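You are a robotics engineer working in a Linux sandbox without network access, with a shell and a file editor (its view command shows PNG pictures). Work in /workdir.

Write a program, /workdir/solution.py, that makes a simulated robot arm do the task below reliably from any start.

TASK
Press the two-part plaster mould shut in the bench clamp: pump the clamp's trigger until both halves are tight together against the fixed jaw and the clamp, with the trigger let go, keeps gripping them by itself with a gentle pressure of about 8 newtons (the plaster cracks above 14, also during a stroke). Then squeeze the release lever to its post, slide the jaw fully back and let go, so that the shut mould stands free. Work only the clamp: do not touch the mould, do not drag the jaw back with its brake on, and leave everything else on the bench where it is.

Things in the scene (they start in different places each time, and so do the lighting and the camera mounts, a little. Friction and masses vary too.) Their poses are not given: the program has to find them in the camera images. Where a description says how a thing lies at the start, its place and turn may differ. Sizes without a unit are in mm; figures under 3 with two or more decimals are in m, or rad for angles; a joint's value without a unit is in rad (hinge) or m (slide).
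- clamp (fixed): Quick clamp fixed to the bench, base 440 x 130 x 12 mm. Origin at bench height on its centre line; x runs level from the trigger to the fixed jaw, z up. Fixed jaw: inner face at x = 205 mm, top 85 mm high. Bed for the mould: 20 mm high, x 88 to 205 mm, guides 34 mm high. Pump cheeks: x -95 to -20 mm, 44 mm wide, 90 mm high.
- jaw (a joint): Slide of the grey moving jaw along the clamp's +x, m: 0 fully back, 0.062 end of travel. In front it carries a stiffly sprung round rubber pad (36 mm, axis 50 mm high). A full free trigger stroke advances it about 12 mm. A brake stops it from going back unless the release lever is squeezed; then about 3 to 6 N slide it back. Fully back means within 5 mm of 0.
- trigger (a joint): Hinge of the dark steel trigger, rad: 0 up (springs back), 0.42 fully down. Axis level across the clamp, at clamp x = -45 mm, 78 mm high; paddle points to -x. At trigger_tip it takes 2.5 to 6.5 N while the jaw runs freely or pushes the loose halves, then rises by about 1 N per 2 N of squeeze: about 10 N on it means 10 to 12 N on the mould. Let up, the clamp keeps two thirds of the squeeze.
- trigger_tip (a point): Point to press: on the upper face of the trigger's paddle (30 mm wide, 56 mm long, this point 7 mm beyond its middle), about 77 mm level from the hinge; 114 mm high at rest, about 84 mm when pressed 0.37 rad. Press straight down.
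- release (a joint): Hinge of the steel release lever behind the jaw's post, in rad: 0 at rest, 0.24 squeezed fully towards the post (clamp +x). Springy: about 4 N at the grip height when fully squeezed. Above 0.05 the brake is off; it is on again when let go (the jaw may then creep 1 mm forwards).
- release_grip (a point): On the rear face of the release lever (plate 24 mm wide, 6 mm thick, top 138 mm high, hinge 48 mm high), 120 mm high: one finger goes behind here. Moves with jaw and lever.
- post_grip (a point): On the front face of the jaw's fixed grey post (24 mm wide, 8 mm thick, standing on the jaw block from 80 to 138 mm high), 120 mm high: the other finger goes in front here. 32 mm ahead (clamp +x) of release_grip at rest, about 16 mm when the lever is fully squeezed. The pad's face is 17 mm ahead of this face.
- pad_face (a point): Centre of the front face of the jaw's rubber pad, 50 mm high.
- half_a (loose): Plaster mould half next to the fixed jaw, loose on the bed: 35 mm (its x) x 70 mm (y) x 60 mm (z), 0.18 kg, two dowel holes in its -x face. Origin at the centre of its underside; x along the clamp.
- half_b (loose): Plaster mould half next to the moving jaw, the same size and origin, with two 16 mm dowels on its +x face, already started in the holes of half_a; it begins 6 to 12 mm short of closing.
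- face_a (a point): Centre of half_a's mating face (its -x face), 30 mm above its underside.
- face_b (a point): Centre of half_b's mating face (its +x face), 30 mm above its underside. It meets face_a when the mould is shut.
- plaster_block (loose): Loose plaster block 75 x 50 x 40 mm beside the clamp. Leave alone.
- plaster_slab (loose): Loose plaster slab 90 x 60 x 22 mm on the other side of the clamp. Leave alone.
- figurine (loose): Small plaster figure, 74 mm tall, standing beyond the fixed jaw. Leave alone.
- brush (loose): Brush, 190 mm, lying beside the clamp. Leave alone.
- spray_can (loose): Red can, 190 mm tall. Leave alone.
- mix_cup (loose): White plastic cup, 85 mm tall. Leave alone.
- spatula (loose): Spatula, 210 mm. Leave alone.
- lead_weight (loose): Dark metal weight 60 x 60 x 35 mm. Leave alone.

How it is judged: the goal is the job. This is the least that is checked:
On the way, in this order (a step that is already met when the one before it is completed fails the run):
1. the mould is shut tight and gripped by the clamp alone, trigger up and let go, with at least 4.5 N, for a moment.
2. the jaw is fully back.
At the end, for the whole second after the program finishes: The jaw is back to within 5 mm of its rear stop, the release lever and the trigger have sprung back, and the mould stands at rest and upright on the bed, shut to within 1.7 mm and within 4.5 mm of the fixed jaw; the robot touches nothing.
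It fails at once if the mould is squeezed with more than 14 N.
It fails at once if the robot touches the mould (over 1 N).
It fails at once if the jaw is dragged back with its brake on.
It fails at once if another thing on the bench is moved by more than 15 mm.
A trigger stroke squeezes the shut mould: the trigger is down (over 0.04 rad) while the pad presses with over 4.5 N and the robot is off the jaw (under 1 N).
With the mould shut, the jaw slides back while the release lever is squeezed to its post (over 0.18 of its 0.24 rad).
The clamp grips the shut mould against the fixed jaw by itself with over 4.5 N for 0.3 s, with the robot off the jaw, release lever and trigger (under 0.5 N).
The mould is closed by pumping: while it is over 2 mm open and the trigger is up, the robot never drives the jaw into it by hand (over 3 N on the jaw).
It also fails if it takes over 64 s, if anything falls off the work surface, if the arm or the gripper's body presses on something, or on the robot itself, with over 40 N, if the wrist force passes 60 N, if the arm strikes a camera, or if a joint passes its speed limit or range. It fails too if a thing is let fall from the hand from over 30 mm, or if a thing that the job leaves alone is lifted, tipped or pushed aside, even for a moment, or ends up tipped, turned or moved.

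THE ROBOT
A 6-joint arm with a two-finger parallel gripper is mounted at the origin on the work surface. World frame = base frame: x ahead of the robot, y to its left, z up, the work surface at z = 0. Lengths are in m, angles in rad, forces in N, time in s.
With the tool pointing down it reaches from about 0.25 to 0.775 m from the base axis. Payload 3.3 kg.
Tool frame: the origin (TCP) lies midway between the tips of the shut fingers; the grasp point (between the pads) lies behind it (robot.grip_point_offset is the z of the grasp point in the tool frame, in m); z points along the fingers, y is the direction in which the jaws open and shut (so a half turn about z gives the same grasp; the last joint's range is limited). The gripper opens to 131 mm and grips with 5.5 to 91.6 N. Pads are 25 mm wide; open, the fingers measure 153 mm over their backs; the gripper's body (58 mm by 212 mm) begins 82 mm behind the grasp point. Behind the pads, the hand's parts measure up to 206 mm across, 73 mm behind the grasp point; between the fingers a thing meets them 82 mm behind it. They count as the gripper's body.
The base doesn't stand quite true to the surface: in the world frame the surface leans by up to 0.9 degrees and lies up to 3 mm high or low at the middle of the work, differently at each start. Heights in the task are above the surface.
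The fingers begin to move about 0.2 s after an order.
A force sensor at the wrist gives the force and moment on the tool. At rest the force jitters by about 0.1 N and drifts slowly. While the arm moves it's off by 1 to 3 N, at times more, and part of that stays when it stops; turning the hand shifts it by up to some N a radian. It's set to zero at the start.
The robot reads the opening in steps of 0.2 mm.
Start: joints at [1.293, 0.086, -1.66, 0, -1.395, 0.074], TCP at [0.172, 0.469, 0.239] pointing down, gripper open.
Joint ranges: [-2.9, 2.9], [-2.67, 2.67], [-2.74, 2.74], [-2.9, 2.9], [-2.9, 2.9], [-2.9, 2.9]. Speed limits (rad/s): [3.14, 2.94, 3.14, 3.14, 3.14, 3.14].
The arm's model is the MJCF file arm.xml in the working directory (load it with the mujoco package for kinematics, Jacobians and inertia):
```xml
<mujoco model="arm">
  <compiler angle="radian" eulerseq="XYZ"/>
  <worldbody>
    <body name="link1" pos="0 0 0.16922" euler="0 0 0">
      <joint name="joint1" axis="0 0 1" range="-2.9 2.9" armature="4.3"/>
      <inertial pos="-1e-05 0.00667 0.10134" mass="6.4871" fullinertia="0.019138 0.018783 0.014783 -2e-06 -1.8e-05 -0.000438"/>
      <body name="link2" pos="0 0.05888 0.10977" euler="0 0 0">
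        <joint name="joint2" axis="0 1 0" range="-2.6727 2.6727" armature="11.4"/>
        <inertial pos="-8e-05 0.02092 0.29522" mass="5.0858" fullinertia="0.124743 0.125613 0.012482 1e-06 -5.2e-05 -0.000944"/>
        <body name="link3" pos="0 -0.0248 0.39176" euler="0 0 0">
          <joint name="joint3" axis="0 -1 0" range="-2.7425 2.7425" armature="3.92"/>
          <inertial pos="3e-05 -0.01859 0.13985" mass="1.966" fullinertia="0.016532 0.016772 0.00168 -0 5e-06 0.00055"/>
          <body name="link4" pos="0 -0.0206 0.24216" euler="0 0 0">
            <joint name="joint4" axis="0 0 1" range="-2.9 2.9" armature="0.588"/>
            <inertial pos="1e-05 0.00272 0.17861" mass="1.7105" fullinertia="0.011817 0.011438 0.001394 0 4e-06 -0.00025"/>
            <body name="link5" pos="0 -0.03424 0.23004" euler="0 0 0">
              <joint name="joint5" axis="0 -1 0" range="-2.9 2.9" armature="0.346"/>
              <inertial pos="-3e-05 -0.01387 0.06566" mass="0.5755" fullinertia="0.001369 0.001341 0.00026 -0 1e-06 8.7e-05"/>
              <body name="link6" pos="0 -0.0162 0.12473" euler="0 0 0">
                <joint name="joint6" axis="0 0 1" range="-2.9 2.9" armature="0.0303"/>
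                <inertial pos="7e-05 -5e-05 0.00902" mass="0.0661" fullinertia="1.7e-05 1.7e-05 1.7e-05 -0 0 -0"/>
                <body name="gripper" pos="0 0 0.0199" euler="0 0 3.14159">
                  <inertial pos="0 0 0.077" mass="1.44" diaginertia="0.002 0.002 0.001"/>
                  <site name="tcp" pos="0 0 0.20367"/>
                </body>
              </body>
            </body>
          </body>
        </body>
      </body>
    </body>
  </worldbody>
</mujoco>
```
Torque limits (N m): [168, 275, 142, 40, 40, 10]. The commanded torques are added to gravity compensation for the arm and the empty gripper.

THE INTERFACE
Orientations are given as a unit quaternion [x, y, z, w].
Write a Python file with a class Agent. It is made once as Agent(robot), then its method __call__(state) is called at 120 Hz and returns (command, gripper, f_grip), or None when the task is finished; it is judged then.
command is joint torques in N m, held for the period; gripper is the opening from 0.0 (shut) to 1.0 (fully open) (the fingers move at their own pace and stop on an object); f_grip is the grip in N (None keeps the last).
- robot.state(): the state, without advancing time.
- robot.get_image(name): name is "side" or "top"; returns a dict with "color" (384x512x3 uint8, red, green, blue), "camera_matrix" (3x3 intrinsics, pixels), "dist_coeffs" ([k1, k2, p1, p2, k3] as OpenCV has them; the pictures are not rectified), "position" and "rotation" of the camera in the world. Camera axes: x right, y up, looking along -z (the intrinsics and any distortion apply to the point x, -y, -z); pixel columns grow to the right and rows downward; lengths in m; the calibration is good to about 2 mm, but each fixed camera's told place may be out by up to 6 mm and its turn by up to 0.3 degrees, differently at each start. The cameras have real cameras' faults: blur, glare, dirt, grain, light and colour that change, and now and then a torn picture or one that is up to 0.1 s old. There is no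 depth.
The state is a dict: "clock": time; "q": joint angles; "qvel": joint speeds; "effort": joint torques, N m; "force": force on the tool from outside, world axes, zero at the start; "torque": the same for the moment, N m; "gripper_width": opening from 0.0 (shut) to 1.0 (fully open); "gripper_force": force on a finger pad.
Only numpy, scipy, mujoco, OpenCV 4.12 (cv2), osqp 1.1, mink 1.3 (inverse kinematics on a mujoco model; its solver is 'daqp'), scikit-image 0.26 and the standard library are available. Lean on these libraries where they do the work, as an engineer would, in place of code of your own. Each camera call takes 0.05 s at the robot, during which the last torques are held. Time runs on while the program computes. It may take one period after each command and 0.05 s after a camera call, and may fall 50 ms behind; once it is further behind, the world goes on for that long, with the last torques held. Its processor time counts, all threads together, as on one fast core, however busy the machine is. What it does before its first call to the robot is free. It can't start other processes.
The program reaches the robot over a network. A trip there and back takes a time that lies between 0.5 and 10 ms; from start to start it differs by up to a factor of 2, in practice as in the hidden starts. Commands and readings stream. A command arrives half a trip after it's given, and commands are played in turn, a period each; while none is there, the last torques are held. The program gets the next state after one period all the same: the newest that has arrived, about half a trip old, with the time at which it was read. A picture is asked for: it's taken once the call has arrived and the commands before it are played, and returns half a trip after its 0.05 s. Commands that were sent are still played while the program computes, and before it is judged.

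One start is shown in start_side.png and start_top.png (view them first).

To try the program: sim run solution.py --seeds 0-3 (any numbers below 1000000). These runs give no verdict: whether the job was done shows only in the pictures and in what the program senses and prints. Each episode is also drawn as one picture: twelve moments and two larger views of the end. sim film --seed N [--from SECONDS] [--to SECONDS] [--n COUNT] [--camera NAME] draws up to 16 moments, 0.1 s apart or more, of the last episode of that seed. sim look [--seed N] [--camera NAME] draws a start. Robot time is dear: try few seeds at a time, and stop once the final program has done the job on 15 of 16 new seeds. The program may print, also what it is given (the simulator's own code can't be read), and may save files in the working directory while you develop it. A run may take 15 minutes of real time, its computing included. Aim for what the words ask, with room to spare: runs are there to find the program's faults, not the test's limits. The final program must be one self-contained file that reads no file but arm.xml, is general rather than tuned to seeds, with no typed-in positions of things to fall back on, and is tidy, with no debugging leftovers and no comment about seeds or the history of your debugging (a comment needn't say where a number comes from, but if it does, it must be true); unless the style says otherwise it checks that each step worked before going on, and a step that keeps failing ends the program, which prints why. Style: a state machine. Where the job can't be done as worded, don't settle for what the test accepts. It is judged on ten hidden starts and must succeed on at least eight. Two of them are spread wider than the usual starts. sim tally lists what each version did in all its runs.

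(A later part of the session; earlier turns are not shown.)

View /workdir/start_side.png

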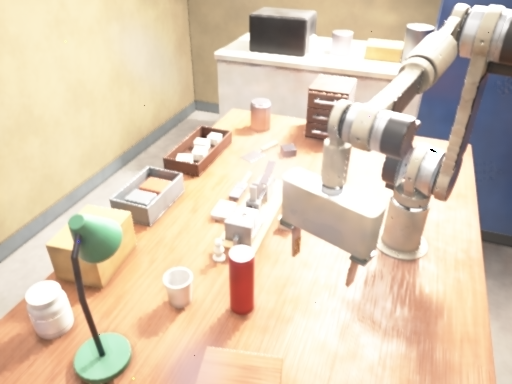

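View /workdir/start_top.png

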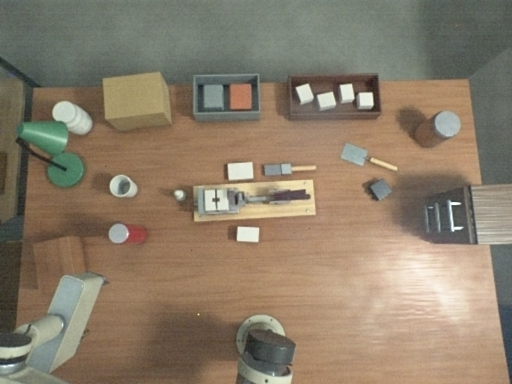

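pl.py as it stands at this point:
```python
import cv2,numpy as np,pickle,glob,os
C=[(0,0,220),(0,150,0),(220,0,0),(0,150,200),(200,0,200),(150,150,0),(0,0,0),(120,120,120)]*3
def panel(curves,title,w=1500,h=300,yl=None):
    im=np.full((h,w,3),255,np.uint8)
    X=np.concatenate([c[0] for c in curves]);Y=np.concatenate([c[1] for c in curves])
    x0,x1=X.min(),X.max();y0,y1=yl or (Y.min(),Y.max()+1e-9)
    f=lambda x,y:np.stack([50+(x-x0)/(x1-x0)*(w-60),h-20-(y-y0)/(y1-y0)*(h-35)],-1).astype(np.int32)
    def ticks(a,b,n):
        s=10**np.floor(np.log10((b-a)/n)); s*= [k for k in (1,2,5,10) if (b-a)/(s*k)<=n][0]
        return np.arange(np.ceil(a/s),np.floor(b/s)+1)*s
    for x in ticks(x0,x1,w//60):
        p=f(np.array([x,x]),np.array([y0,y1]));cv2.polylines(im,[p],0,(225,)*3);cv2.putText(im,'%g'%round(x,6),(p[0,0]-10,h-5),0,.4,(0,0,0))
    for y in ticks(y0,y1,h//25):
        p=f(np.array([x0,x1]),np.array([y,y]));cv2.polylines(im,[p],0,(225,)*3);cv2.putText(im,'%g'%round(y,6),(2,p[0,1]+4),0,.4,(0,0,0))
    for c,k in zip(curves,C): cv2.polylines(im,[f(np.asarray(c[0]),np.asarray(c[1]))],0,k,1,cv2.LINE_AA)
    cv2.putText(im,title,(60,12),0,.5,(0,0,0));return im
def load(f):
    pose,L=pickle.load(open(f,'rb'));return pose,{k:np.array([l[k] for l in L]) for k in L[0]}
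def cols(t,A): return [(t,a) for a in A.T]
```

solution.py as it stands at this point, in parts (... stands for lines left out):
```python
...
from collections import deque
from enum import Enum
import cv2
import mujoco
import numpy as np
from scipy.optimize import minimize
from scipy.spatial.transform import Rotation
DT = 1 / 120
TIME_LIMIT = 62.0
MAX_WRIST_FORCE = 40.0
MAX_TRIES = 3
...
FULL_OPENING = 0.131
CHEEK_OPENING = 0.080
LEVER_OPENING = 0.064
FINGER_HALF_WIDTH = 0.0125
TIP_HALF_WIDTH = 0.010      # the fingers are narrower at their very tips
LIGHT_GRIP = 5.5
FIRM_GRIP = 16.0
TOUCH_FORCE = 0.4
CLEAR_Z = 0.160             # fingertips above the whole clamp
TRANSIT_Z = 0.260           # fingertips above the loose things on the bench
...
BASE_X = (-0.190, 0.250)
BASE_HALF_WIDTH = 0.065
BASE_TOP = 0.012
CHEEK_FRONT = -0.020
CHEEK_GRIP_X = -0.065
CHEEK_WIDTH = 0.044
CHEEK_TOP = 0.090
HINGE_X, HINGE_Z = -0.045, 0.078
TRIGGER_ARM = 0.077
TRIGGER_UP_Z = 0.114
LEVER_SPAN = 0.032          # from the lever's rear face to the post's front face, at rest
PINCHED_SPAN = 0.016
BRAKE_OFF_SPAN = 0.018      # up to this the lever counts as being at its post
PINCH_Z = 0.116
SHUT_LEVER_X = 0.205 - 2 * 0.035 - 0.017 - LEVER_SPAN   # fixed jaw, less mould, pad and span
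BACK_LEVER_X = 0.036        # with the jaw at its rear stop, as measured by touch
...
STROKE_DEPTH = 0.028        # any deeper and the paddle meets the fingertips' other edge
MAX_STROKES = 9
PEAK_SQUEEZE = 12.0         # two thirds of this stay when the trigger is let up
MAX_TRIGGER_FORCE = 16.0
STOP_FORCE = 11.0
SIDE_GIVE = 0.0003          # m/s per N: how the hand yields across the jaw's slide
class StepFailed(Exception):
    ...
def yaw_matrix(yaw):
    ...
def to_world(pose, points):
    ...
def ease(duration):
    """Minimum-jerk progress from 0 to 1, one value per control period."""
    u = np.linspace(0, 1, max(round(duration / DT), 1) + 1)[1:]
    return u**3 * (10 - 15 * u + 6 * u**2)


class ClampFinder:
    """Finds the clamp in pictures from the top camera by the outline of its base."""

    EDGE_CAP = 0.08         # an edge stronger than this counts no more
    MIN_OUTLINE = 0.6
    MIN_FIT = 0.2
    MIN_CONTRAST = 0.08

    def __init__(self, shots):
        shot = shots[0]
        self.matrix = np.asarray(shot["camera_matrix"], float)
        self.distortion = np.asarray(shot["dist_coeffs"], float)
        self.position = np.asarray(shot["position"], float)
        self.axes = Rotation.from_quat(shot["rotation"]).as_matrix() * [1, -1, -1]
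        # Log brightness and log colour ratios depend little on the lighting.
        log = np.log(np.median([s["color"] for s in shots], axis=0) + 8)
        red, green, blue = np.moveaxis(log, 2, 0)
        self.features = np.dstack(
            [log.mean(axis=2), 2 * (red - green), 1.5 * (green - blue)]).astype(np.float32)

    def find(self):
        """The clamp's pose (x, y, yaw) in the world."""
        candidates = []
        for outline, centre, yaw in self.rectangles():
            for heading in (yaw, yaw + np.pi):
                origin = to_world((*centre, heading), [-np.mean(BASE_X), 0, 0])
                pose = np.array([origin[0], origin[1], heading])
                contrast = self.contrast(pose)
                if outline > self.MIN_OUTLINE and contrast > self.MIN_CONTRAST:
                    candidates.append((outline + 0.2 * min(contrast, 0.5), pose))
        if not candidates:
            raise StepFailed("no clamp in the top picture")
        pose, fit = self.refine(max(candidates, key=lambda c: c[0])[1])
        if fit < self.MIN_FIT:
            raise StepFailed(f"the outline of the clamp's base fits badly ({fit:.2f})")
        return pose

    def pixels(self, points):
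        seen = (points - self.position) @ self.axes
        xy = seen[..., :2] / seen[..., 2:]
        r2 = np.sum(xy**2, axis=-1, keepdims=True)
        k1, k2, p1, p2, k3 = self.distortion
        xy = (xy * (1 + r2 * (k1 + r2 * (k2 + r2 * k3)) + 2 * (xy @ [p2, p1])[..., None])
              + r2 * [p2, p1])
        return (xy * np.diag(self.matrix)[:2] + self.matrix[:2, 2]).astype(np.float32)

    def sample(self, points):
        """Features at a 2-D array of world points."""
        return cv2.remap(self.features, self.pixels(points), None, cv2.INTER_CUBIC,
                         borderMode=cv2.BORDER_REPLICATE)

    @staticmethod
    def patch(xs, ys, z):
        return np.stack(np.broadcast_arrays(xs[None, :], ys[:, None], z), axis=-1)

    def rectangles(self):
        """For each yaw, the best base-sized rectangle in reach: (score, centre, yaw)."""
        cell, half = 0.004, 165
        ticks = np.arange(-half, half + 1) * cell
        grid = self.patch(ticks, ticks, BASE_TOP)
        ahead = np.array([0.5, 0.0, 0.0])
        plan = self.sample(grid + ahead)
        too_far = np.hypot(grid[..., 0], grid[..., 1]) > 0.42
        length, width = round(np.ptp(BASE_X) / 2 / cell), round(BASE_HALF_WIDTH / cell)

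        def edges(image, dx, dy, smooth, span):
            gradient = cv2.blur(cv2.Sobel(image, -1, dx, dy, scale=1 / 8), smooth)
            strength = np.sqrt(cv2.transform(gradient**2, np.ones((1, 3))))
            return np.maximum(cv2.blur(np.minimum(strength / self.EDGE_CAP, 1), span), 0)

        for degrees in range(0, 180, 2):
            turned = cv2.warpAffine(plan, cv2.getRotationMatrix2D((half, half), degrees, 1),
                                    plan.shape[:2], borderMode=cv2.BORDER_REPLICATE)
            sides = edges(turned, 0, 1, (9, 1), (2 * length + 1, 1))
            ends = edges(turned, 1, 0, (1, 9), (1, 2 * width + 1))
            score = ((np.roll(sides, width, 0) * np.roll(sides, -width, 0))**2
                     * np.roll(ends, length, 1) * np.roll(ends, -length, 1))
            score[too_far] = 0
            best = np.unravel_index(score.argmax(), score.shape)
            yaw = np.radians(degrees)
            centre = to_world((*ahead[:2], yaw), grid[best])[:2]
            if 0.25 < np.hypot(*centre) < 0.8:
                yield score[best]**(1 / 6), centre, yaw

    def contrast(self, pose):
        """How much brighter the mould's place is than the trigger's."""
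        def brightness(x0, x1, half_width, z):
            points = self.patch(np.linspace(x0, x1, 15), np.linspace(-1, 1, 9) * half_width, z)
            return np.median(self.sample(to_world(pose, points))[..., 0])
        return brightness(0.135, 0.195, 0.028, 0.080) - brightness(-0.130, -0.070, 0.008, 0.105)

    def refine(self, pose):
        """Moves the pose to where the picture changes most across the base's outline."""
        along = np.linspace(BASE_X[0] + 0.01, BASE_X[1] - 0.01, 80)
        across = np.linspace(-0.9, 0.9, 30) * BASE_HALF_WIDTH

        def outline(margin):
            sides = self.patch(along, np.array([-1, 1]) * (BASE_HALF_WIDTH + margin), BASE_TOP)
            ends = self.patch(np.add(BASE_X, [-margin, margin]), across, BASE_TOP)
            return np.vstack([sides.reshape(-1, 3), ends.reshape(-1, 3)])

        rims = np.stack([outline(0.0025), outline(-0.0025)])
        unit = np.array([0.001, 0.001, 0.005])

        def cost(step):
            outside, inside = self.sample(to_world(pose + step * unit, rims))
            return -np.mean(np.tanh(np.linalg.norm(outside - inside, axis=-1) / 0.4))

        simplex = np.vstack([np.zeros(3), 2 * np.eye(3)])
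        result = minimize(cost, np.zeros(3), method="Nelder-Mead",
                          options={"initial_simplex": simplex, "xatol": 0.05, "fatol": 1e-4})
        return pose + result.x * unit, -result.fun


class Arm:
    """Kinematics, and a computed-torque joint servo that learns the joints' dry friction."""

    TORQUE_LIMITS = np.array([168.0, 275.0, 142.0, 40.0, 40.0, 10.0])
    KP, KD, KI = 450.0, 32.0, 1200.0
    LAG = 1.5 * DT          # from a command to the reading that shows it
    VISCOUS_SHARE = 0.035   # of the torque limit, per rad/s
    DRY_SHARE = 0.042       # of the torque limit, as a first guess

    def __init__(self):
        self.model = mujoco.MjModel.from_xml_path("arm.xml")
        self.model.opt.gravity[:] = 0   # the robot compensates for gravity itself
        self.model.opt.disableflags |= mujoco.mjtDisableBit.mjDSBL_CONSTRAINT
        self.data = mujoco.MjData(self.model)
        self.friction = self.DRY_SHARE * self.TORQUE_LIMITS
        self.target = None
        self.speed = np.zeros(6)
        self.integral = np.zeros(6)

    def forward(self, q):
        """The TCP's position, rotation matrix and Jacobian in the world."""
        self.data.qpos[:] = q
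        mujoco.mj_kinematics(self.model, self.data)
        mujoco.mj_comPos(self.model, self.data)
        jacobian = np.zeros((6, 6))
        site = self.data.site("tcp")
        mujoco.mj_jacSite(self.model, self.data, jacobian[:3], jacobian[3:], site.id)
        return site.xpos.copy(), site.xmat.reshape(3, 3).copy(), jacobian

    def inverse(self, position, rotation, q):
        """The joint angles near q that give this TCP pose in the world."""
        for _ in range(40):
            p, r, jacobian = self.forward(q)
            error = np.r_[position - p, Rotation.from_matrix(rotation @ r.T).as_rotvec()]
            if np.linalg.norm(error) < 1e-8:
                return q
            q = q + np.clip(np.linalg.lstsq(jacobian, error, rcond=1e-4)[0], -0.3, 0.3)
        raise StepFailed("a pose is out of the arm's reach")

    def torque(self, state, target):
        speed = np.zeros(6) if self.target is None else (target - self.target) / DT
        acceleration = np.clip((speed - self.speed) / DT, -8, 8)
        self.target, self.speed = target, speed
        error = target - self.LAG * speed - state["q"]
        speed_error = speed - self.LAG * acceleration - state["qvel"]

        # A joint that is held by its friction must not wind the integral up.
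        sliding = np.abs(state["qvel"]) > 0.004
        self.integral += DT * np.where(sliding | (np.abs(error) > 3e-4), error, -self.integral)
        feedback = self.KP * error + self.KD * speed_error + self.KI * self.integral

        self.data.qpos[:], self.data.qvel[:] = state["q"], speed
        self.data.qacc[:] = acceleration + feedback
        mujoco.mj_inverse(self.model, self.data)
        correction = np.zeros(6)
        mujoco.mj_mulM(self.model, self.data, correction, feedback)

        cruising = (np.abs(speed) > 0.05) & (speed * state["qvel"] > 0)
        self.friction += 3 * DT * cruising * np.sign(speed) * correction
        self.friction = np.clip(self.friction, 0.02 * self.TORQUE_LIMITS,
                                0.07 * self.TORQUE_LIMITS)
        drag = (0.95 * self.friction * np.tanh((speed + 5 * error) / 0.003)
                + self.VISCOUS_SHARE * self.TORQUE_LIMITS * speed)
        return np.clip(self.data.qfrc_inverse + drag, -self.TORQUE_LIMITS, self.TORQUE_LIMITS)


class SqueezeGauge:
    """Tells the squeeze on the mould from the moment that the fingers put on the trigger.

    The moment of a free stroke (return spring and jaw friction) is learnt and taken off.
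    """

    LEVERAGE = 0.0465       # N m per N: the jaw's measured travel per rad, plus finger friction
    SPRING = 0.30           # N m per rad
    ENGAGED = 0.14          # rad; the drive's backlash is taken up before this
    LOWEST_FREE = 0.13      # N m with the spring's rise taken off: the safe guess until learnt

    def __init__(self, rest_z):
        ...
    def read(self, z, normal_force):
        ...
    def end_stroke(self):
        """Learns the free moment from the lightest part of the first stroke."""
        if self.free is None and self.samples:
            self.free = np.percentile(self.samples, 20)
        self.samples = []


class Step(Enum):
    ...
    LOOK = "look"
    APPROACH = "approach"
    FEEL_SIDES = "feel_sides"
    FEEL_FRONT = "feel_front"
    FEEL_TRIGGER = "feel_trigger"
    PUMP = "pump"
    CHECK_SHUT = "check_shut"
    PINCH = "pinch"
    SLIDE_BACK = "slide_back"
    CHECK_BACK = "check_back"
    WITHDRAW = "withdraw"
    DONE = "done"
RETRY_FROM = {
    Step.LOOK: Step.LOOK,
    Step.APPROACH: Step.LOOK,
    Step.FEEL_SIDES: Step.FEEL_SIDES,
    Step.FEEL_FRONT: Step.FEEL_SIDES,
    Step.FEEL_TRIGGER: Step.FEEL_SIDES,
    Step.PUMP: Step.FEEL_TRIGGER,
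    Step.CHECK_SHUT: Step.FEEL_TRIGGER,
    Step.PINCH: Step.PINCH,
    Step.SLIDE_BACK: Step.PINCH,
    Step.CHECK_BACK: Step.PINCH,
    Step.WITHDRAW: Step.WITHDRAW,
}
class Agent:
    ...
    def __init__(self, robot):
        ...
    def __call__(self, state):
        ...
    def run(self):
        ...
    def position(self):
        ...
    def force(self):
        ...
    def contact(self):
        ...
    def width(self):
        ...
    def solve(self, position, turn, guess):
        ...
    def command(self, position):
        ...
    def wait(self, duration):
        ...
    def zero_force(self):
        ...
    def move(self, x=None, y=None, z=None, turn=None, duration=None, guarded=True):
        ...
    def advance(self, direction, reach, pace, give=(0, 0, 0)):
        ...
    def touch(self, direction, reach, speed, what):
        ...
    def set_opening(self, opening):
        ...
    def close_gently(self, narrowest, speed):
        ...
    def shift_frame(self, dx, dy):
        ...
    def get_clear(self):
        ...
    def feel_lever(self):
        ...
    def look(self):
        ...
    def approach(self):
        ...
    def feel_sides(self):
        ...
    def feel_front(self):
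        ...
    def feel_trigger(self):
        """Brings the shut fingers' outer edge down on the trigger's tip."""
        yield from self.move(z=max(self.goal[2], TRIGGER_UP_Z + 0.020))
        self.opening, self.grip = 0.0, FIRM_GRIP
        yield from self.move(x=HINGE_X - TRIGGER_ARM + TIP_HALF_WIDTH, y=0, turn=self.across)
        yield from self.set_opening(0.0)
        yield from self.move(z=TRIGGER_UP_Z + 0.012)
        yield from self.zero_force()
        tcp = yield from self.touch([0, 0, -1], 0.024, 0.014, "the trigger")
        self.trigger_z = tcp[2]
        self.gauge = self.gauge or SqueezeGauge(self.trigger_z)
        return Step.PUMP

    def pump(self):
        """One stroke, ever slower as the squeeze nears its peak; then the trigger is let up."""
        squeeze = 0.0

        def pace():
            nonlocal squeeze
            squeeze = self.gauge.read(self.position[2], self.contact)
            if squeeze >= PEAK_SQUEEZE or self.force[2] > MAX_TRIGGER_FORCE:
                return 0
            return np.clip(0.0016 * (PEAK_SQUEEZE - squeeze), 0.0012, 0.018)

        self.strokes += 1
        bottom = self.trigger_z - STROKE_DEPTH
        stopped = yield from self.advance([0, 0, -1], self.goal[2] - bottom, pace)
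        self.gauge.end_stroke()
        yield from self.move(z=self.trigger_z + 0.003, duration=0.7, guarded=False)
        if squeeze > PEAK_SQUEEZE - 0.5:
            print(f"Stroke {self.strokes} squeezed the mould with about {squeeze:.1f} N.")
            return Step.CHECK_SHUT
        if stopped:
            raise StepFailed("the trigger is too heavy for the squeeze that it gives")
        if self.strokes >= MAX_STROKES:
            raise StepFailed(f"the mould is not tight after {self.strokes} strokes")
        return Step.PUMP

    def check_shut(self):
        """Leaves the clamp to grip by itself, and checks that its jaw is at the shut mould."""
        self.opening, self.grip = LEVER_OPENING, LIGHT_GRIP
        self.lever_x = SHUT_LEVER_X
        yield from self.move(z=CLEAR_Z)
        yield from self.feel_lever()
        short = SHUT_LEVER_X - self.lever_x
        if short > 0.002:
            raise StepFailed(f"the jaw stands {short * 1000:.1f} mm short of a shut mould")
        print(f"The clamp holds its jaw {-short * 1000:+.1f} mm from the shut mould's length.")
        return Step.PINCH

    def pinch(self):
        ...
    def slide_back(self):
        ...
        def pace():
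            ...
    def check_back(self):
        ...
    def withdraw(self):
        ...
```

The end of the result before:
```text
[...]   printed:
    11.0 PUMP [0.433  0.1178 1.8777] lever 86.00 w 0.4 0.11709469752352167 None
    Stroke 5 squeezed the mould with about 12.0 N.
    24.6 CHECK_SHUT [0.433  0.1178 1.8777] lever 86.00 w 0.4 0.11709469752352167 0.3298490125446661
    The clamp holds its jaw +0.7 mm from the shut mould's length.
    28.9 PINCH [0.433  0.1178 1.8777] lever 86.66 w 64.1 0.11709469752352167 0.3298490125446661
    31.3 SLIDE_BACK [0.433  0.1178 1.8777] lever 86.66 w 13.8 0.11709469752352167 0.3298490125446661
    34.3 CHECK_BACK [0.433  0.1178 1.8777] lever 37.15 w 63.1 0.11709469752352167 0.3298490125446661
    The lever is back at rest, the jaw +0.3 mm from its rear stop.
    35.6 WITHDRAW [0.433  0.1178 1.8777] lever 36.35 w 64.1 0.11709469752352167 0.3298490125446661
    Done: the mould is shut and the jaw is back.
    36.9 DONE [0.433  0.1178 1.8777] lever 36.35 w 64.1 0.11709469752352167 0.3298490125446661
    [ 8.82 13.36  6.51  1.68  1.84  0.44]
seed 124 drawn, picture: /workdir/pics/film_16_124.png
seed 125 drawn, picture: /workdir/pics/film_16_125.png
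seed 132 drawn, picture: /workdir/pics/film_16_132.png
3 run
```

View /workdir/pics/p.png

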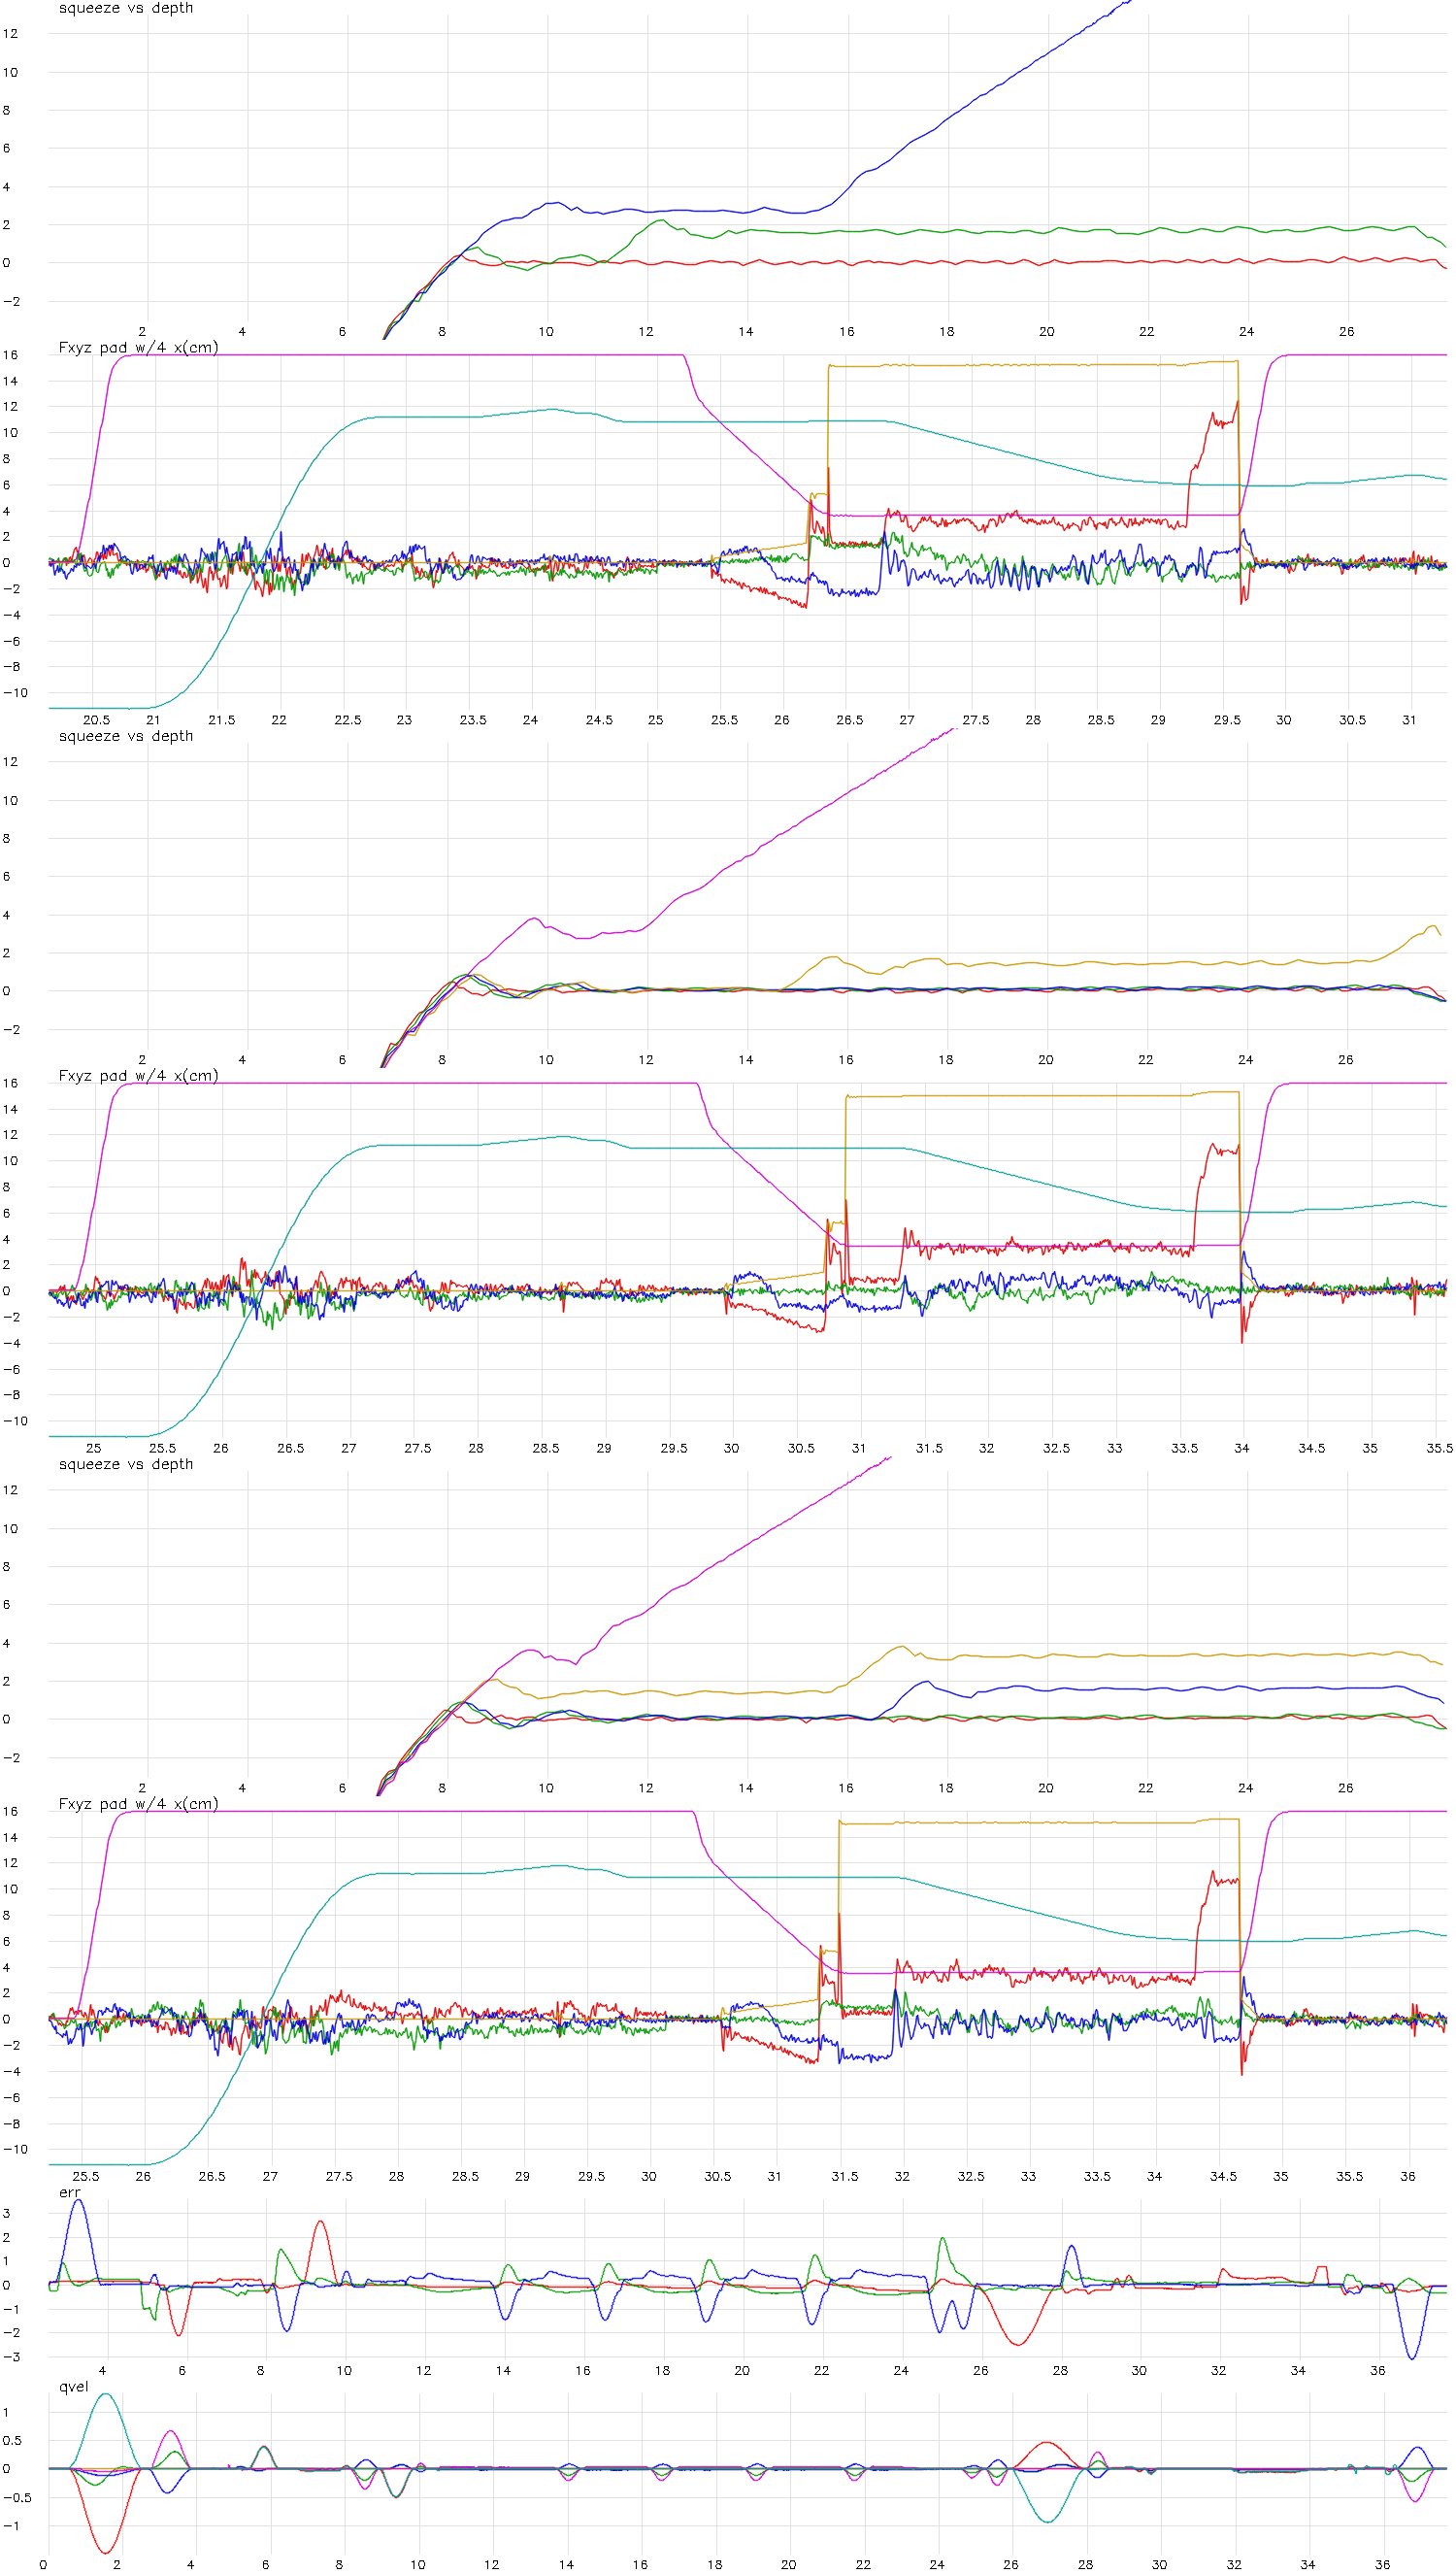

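```bash
cd /workdir; python - <<'E'
s=open('solution.py').read()
def r(a,b):
    global s
    assert a in s,a
    s=s.replace(a,b)
r("""    LOWEST_FREE = 0.13      # N m with the spring's rise taken off: the safe guess until learnt
""","""    LOWEST_FREE = 0.13      # N m with the spring's rise taken off: the safe guess until learnt
    HIGHEST_FREE = 0.36     # anything above is put down to pushing the mould's halves
""")
r("self.free = np.percentile(self.samples, 20)","self.free = min(np.percentile(self.samples, 20), self.HIGHEST_FREE)")
r("""        self.strokes += 1
""","""        self.strokes += 1
        learning = self.gauge.free is None
""")
r("""        if squeeze > PEAK_SQUEEZE - 0.5:
""","""        if learning and self.gauge.free is not None:
            return Step.PUMP
        if squeeze > PEAK_SQUEEZE - 0.5:
""")
r("""        self.opening, self.grip = 0.0, FIRM_GRIP
""","""        self.opening, self.grip = 0.0, FIRM_GRIP
""")
r("The clamp holds its jaw {-short * 1000:+.1f} mm from the shut mould's length.","Let go, the pad stands {-short * 1000:+.1f} mm from the face of a shut mould.")
open('solution.py','w').write(s)
import glob,os,numpy as np
from pl import load
from solution import *
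for f in sorted(glob.glob('data/e_*'),key=os.path.getmtime)[-3:]:
    _,D=load(f);m=D['step']=='PUMP';g=SqueezeGauge(D['tz'][-1]);g.free=D['free'][-1]
    print('true max of gauge',max(g.read(p[2],2*F) for p,F in zip(D['p'][m],D['gripper_force'][m])),'Fz',D['F'][m,2].max())
E
awk 'length>100' solution.py; sed -n '1,65p;255,640p' solution.py
```

```text
true max of gauge 12.015050964363963 Fz 13.550971358227141
true max of gauge 12.014336974056496 Fz 13.394785862841408
true max of gauge 12.03888869003667 Fz 13.439704779686721
"""Press a two-part plaster mould shut in a quick clamp, then release it.

The top camera gives the clamp's pose, which is then refined by touching the pump cheeks.
The trigger is pumped until its moment exceeds that of a free stroke by the wanted squeeze.
Last, the release lever is pinched against its post and the jaw is slid to its rear stop.

Units are m, rad, N and s. Positions are in the clamp's frame unless named otherwise.
"""
from collections import deque
from enum import Enum

import cv2
import mujoco
import numpy as np
from scipy.optimize import minimize
from scipy.spatial.transform import Rotation

DT = 1 / 120
TIME_LIMIT = 62.0
MAX_WRIST_FORCE = 40.0
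MAX_TRIES = 3

# Gripper
FULL_OPENING = 0.131
CHEEK_OPENING = 0.080
LEVER_OPENING = 0.064
FINGER_HALF_WIDTH = 0.0125
TIP_HALF_WIDTH = 0.010      # the fingers are narrower at their very tips
LIGHT_GRIP = 5.5
FIRM_GRIP = 16.0
TOUCH_FORCE = 0.4
CLEAR_Z = 0.160             # fingertips above the whole clamp
TRANSIT_Z = 0.260           # fingertips above the loose things on the bench

# Clamp
BASE_X = (-0.190, 0.250)
BASE_HALF_WIDTH = 0.065
BASE_TOP = 0.012
CHEEK_FRONT = -0.020
CHEEK_GRIP_X = -0.065
CHEEK_WIDTH = 0.044
CHEEK_TOP = 0.090
HINGE_X, HINGE_Z = -0.045, 0.078
TRIGGER_ARM = 0.077
TRIGGER_UP_Z = 0.114
LEVER_SPAN = 0.032          # from the lever's rear face to the post's front face, at rest
PINCHED_SPAN = 0.016
BRAKE_OFF_SPAN = 0.018      # up to this the lever counts as being at its post
PINCH_Z = 0.116
SHUT_LEVER_X = 0.205 - 2 * 0.035 - 0.017 - LEVER_SPAN   # fixed jaw, less mould, pad and span
BACK_LEVER_X = 0.036        # with the jaw at its rear stop, as measured by touch

# Pumping and sliding
STROKE_DEPTH = 0.028        # any deeper and the paddle meets the fingertips' other edge
MAX_STROKES = 9
PEAK_SQUEEZE = 12.0         # two thirds of this stay when the trigger is let up
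MAX_TRIGGER_FORCE = 16.0
STOP_FORCE = 11.0
SIDE_GIVE = 0.0003          # m/s per N: how the hand yields across the jaw's slide


class StepFailed(Exception):
    """A step did not have the effect that it should have had."""


                                0.07 * self.TORQUE_LIMITS)
        drag = (0.95 * self.friction * np.tanh((speed + 5 * error) / 0.003)
                + self.VISCOUS_SHARE * self.TORQUE_LIMITS * speed)
        return np.clip(self.data.qfrc_inverse + drag, -self.TORQUE_LIMITS, self.TORQUE_LIMITS)


class SqueezeGauge:
    """Tells the squeeze on the mould from the moment that the fingers put on the trigger.

    The moment of a free stroke (return spring and jaw friction) is learnt and taken off.
    """

    LEVERAGE = 0.0465       # N m per N: the jaw's measured travel per rad, plus finger friction
    SPRING = 0.30           # N m per rad
    ENGAGED = 0.14          # rad; the drive's backlash is taken up before this
    LOWEST_FREE = 0.13      # N m with the spring's rise taken off: the safe guess until learnt
    HIGHEST_FREE = 0.36     # anything above is put down to pushing the mould's halves

    def __init__(self, rest_z):
        self.hinge_z = rest_z - (TRIGGER_UP_Z - HINGE_Z)
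        self.free = None
        self.samples = []

    def read(self, z, normal_force):
        """The squeeze with the fingertips at height z pressing the paddle with this force."""
        rise = z - self.hinge_z
        angle = np.arctan2(TRIGGER_UP_Z - HINGE_Z, TRIGGER_ARM) - np.arctan2(rise, TRIGGER_ARM)
        moment = normal_force * np.hypot(TRIGGER_ARM, rise) - self.SPRING * angle
        if angle > self.ENGAGED:
            self.samples.append(moment)
        return (moment - (self.LOWEST_FREE if self.free is None else self.free)) / self.LEVERAGE

    def end_stroke(self):
        """Learns the free moment from the lightest part of the first stroke."""
        if self.free is None and self.samples:
            self.free = min(np.percentile(self.samples, 20), self.HIGHEST_FREE)
        self.samples = []


class Step(Enum):
    """The states; each is carried out by the Agent's method of that name."""

    LOOK = "look"
    APPROACH = "approach"
    FEEL_SIDES = "feel_sides"
    FEEL_FRONT = "feel_front"
    FEEL_TRIGGER = "feel_trigger"
    PUMP = "pump"
    CHECK_SHUT = "check_shut"
    PINCH = "pinch"
    SLIDE_BACK = "slide_back"
    CHECK_BACK = "check_back"
    WITHDRAW = "withdraw"
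    DONE = "done"


# Where to go on after a step has failed and the hand is clear again.
RETRY_FROM = {
    Step.LOOK: Step.LOOK,
    Step.APPROACH: Step.LOOK,
    Step.FEEL_SIDES: Step.FEEL_SIDES,
    Step.FEEL_FRONT: Step.FEEL_SIDES,
    Step.FEEL_TRIGGER: Step.FEEL_SIDES,
    Step.PUMP: Step.FEEL_TRIGGER,
    Step.CHECK_SHUT: Step.FEEL_TRIGGER,
    Step.PINCH: Step.PINCH,
    Step.SLIDE_BACK: Step.PINCH,
    Step.CHECK_BACK: Step.PINCH,
    Step.WITHDRAW: Step.WITHDRAW,
}


class Agent:
    """The state machine. A state is a generator that yields once per control period,
    returns the next state, and raises StepFailed if its check fails."""

    def __init__(self, robot):
        self.robot = robot
        self.arm = Arm()
        self.step = Step.LOOK
        self.machine = self.run()
        self.state = None
        self.forces = deque(maxlen=24)
        self.force_zero = np.zeros(3)

        self.joints = None          # commanded joint angles
        self.goal = None            # commanded TCP position, once the hand is over the clamp
        self.turn = 0.0             # commanded yaw of the hand from the clamp's
        self.opening = FULL_OPENING
        self.grip = LIGHT_GRIP

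        self.pose = np.zeros(3)     # the clamp's (x, y, yaw) in the world
        self.across = self.along = 0.0      # turns with the jaws across and along the clamp
        self.gauge = None
        self.trigger_z = None       # height of first contact with the trigger
        self.strokes = 0
        self.lever_x = SHUT_LEVER_X     # the release lever's rear face at rest

    def __call__(self, state):
        self.state = state
        self.forces.append(state["force"])
        if self.joints is None:
            self.joints = np.array(state["q"])
        if state["clock"] > TIME_LIMIT:
            print(f"Gave up in {self.step.name}: out of time.")
            return None
        if np.linalg.norm(self.force) > MAX_WRIST_FORCE:
            print(f"Gave up in {self.step.name}: the wrist force is too high.")
            return None
        if next(self.machine, Step.DONE) is Step.DONE:
            return None
        return self.arm.torque(state, self.joints), self.opening / FULL_OPENING, self.grip

    def run(self):
        failures = dict.fromkeys(Step, 0)
        while self.step is not Step.DONE:
            try:
                self.step = yield from getattr(self, self.step.value)()
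            except StepFailed as reason:
                failures[self.step] += 1
                print(f"{self.step.name} failed: {reason}.")
                yield from self.get_clear()
                if failures[self.step] == MAX_TRIES:
                    print(f"Gave up: {self.step.name} failed {MAX_TRIES} times.")
                    return
                self.step = RETRY_FROM[self.step]

    # Senses

    @property
    def position(self):
        world = self.arm.forward(self.state["q"])[0]
        return (world - [self.pose[0], self.pose[1], 0]) @ yaw_matrix(self.pose[2])

    @property
    def force(self):
        """The wrist force along the clamp's axes, lightly smoothed."""
        recent = np.mean(list(self.forces)[-4:], axis=0)
        return (recent - self.force_zero) @ yaw_matrix(self.pose[2])

    @property
    def contact(self):
        """The normal force on both fingers together; the gripper reports their mean."""
        return 2 * self.state["gripper_force"]

    @property
    def width(self):
        return self.state["gripper_width"] * FULL_OPENING

    # Motions

    def solve(self, position, turn, guess):
        down = yaw_matrix(self.pose[2] + turn) @ np.diag([1, -1, -1])
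        return self.arm.inverse(to_world(self.pose, position), down, guess)

    def command(self, position):
        self.joints = self.solve(position, self.turn, self.joints)
        self.goal = np.array(position, float)

    def wait(self, duration):
        for _ in range(round(duration / DT)):
            yield

    def zero_force(self):
        yield from self.wait(0.25)
        self.force_zero = np.mean(self.forces, axis=0)

    def move(self, x=None, y=None, z=None, turn=None, duration=None, guarded=True):
        """A straight move; coordinates not given stay. If guarded, contact is a failure."""
        start, first_turn = self.goal, self.turn
        shift = np.array([0 if new is None else new - old for new, old in zip((x, y, z), start)])
        twist = 0 if turn is None else turn - first_turn
        if duration is None:
            duration = max(0.15 + 2.4 * np.sqrt(np.linalg.norm(shift)), 1.3 * abs(twist))
        for progress in ease(duration):
            if guarded and (self.contact > 3 or np.linalg.norm(self.force) > 15):
                raise StepFailed("the hand met something on its way")
            self.turn = first_turn + progress * twist
            self.command(start + progress * shift)
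            yield

    def advance(self, direction, reach, pace, give=(0, 0, 0)):
        """Goes along a direction at the speed pace() gives, yielding to the wrist force by
        give on each axis. True once the pace is 0, False if the reach is used up first."""
        speed = 0.0
        while reach > 0:
            wanted = pace()
            if wanted == 0:
                return True
            speed = min(wanted, speed + 0.15 * DT, np.sqrt(2 * 0.15 * reach) + 0.001)
            reach -= speed * DT
            self.command(self.goal + DT * (np.multiply(direction, speed) + self.force * give))
            yield
        return False

    def touch(self, direction, reach, speed, what):
        """Goes along a direction until a finger touches; returns the TCP's position then."""
        if self.contact > TOUCH_FORCE:
            raise StepFailed(f"the fingers were not free before feeling for {what}")
        touched = yield from self.advance(
            direction, reach, lambda: 0 if self.contact > TOUCH_FORCE else speed)
        if not touched:
            raise StepFailed(f"{what} was not felt where it should be")
        return self.position

    def set_opening(self, opening):
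        self.opening = opening
        for _ in range(round(1.5 / DT)):
            if abs(self.width - opening) < 0.001:
                return
            yield
        raise StepFailed("the fingers did not reach their opening")

    def close_gently(self, narrowest, speed):
        """Closes the fingers slowly until they are stopped."""
        stalled = 0.0
        while stalled < 0.15 and self.width > narrowest + 0.001:
            self.opening = max(self.opening - speed * DT, narrowest)
            stalled = stalled + DT if self.state["gripper_force"] > 0.8 * self.grip else 0.0
            yield

    def shift_frame(self, dx, dy):
        """Corrects the clamp's origin without moving the hand."""
        self.pose[:2] = to_world(self.pose, [dx, dy, 0])[:2]
        self.goal = self.goal - [dx, dy, 0]

    def get_clear(self):
        """Lets go of whatever is held and lifts the hand above the clamp."""
        if self.goal is not None:
            if self.opening > 0:
                self.opening = max(self.opening, LEVER_OPENING)
                yield from self.wait(0.5)
            yield from self.move(z=max(CLEAR_Z, self.goal[2]), guarded=False)
        self.grip = LIGHT_GRIP
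        yield from self.wait(0.3)

    def feel_lever(self):
        """Measures where the release lever stands by touching it lightly from behind."""
        yield from self.set_opening(LEVER_OPENING)
        yield from self.move(x=self.lever_x - 0.006 + LEVER_OPENING / 2, y=0, turn=self.along)
        yield from self.move(z=PINCH_Z + self.trigger_z - TRIGGER_UP_Z)
        tcp = yield from self.touch([1, 0, 0], 0.016, 0.010, "the release lever")
        self.lever_x = tcp[0] - self.width / 2
        yield from self.move(x=self.goal[0] - 0.003, guarded=False)

    # States

    def look(self):
        self.pose = ClampFinder([self.robot.get_image("top") for _ in range(3)]).find()
        yield from self.wait(0.05)
        return Step.APPROACH

    def approach(self):
        """Swings high over the bench to above the pump cheeks."""
        above = np.array([CHEEK_GRIP_X, 0, TRANSIT_Z])
        start = self.joints
        guess = np.r_[np.arctan2(self.pose[1], self.pose[0]), start[1:5], 0]
        ends = {turn: self.solve(above, turn, guess) for turn in (0, np.pi)}
        self.across = min(ends, key=lambda turn: abs(ends[turn][5]))
        end = ends[self.across]
        self.along = self.across + np.copysign(np.pi / 2, end[5])
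        self.opening = CHEEK_OPENING
        lift = np.array([0, -0.08, 0, 0, 0, 0])
        for progress in ease(max(2.0, 1.2 * np.abs(end - start).max())):
            self.joints = start + progress * (end - start) + np.sin(np.pi * progress) * lift
            yield
        if np.linalg.norm(self.position - above) > 0.01:
            raise StepFailed("the hand did not arrive above the clamp")
        self.goal, self.turn = above, self.across
        return Step.FEEL_SIDES

    def feel_sides(self):
        """Closes on the pump cheeks: the finger that meets them first tells the centre line."""
        yield from self.set_opening(CHEEK_OPENING)
        yield from self.move(x=CHEEK_GRIP_X, y=0, turn=self.across)
        yield from self.move(z=CHEEK_TOP - 0.016)
        yield from self.zero_force()
        yield from self.close_gently(CHEEK_WIDTH - 0.010, 0.06)
        slack = (self.width - CHEEK_WIDTH) / 2
        if slack < -0.002:
            raise StepFailed("the pump cheeks are not between the fingers")
        self.shift_frame(0, self.position[1] + np.copysign(slack, self.force[1]))
        self.opening = CHEEK_OPENING
        yield from self.move(y=0, duration=0.4, guarded=False)
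        return Step.FEEL_FRONT

    def feel_front(self):
        """Touches the cheeks' front edges, one finger on each, to fix the clamp's x."""
        yield from self.move(x=CHEEK_FRONT + FINGER_HALF_WIDTH + 0.017)
        yield from self.set_opening(CHEEK_WIDTH - 0.010)
        tcp = yield from self.touch([-1, 0, 0], 0.034, 0.014, "the cheeks' front")
        self.shift_frame(tcp[0] - FINGER_HALF_WIDTH - CHEEK_FRONT, 0)
        yield from self.move(x=self.goal[0] + 0.004, guarded=False)
        return Step.FEEL_TRIGGER

    def feel_trigger(self):
        """Brings the shut fingers' outer edge down on the trigger's tip."""
        yield from self.move(z=max(self.goal[2], TRIGGER_UP_Z + 0.020))
        self.opening, self.grip = 0.0, FIRM_GRIP
        yield from self.move(x=HINGE_X - TRIGGER_ARM + TIP_HALF_WIDTH, y=0, turn=self.across)
        yield from self.set_opening(0.0)
        yield from self.move(z=TRIGGER_UP_Z + 0.012)
        yield from self.zero_force()
        tcp = yield from self.touch([0, 0, -1], 0.024, 0.014, "the trigger")
        self.trigger_z = tcp[2]
        self.gauge = self.gauge or SqueezeGauge(self.trigger_z)
        return Step.PUMP

    def pump(self):
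        """One stroke, ever slower as the squeeze nears its peak; then the trigger is let up."""
        squeeze = 0.0

        def pace():
            nonlocal squeeze
            squeeze = self.gauge.read(self.position[2], self.contact)
            if squeeze >= PEAK_SQUEEZE or self.force[2] > MAX_TRIGGER_FORCE:
                return 0
            return np.clip(0.0016 * (PEAK_SQUEEZE - squeeze), 0.0012, 0.018)

        self.strokes += 1
        learning = self.gauge.free is None
        bottom = self.trigger_z - STROKE_DEPTH
        stopped = yield from self.advance([0, 0, -1], self.goal[2] - bottom, pace)
        self.gauge.end_stroke()
        yield from self.move(z=self.trigger_z + 0.003, duration=0.7, guarded=False)
        if learning and self.gauge.free is not None:
            return Step.PUMP
        if squeeze > PEAK_SQUEEZE - 0.5:
            print(f"Stroke {self.strokes} squeezed the mould with about {squeeze:.1f} N.")
            return Step.CHECK_SHUT
        if stopped:
            raise StepFailed("the trigger is too heavy for the squeeze that it gives")
        if self.strokes >= MAX_STROKES:
            raise StepFailed(f"the mould is not tight after {self.strokes} strokes")
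        return Step.PUMP

    def check_shut(self):
        """Leaves the clamp to grip by itself, and checks that its jaw is at the shut mould."""
        self.opening, self.grip = LEVER_OPENING, LIGHT_GRIP
        self.lever_x = SHUT_LEVER_X
        yield from self.move(z=CLEAR_Z)
        yield from self.feel_lever()
        short = SHUT_LEVER_X - self.lever_x
        if short > 0.002:
            raise StepFailed(f"the jaw stands {short * 1000:.1f} mm short of a shut mould")
        print(f"Let go, the pad stands {-short * 1000:+.1f} mm from the face of a shut mould.")
        return Step.PINCH

    def pinch(self):
        """Squeezes the lever to its post, with the hand placed so that the lever is most of
        the way there before the front finger meets the post."""
        if self.goal[2] > CLEAR_Z - 0.005:
            yield from self.feel_lever()
        yield from self.move(x=self.lever_x + LEVER_SPAN - PINCHED_SPAN / 2 - 0.001)
        yield from self.zero_force()
        self.opening = LEVER_SPAN + PINCHED_SPAN + 0.004
        yield from self.close_gently(PINCHED_SPAN - 0.010, 0.035)
        if not PINCHED_SPAN - 0.003 < self.width < PINCHED_SPAN + 0.006:
            raise StepFailed(f"the fingers stopped {self.width * 1000:.1f} mm apart")
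        self.grip = FIRM_GRIP
        yield from self.wait(0.4)
        if self.width > BRAKE_OFF_SPAN:
            raise StepFailed("the release lever is not at its post")
        return Step.SLIDE_BACK

    def slide_back(self):
        """Slides the jaw to its rear stop with the brake held off, and lets go."""
        end = BACK_LEVER_X + LEVER_SPAN - PINCHED_SPAN / 2

        def pace():
            if self.width > BRAKE_OFF_SPAN or self.force[0] > STOP_FORCE:
                return 0
            return np.clip(3 * (self.goal[0] - end), 0.006, 0.025)

        yield from self.advance([-1, 0, 0], self.goal[0] - end + 0.008, pace,
                                give=(0, SIDE_GIVE, SIDE_GIVE))
        self.lever_x = self.position[0] + PINCHED_SPAN / 2 - LEVER_SPAN
        if self.width > BRAKE_OFF_SPAN:
            raise StepFailed("the release lever slipped")
        yield from self.set_opening(LEVER_OPENING)
        self.grip = LIGHT_GRIP
        return Step.CHECK_BACK

    def check_back(self):
        """Checks that the lever has sprung back, with the jaw at its rear stop."""
        yield from self.feel_lever()
```

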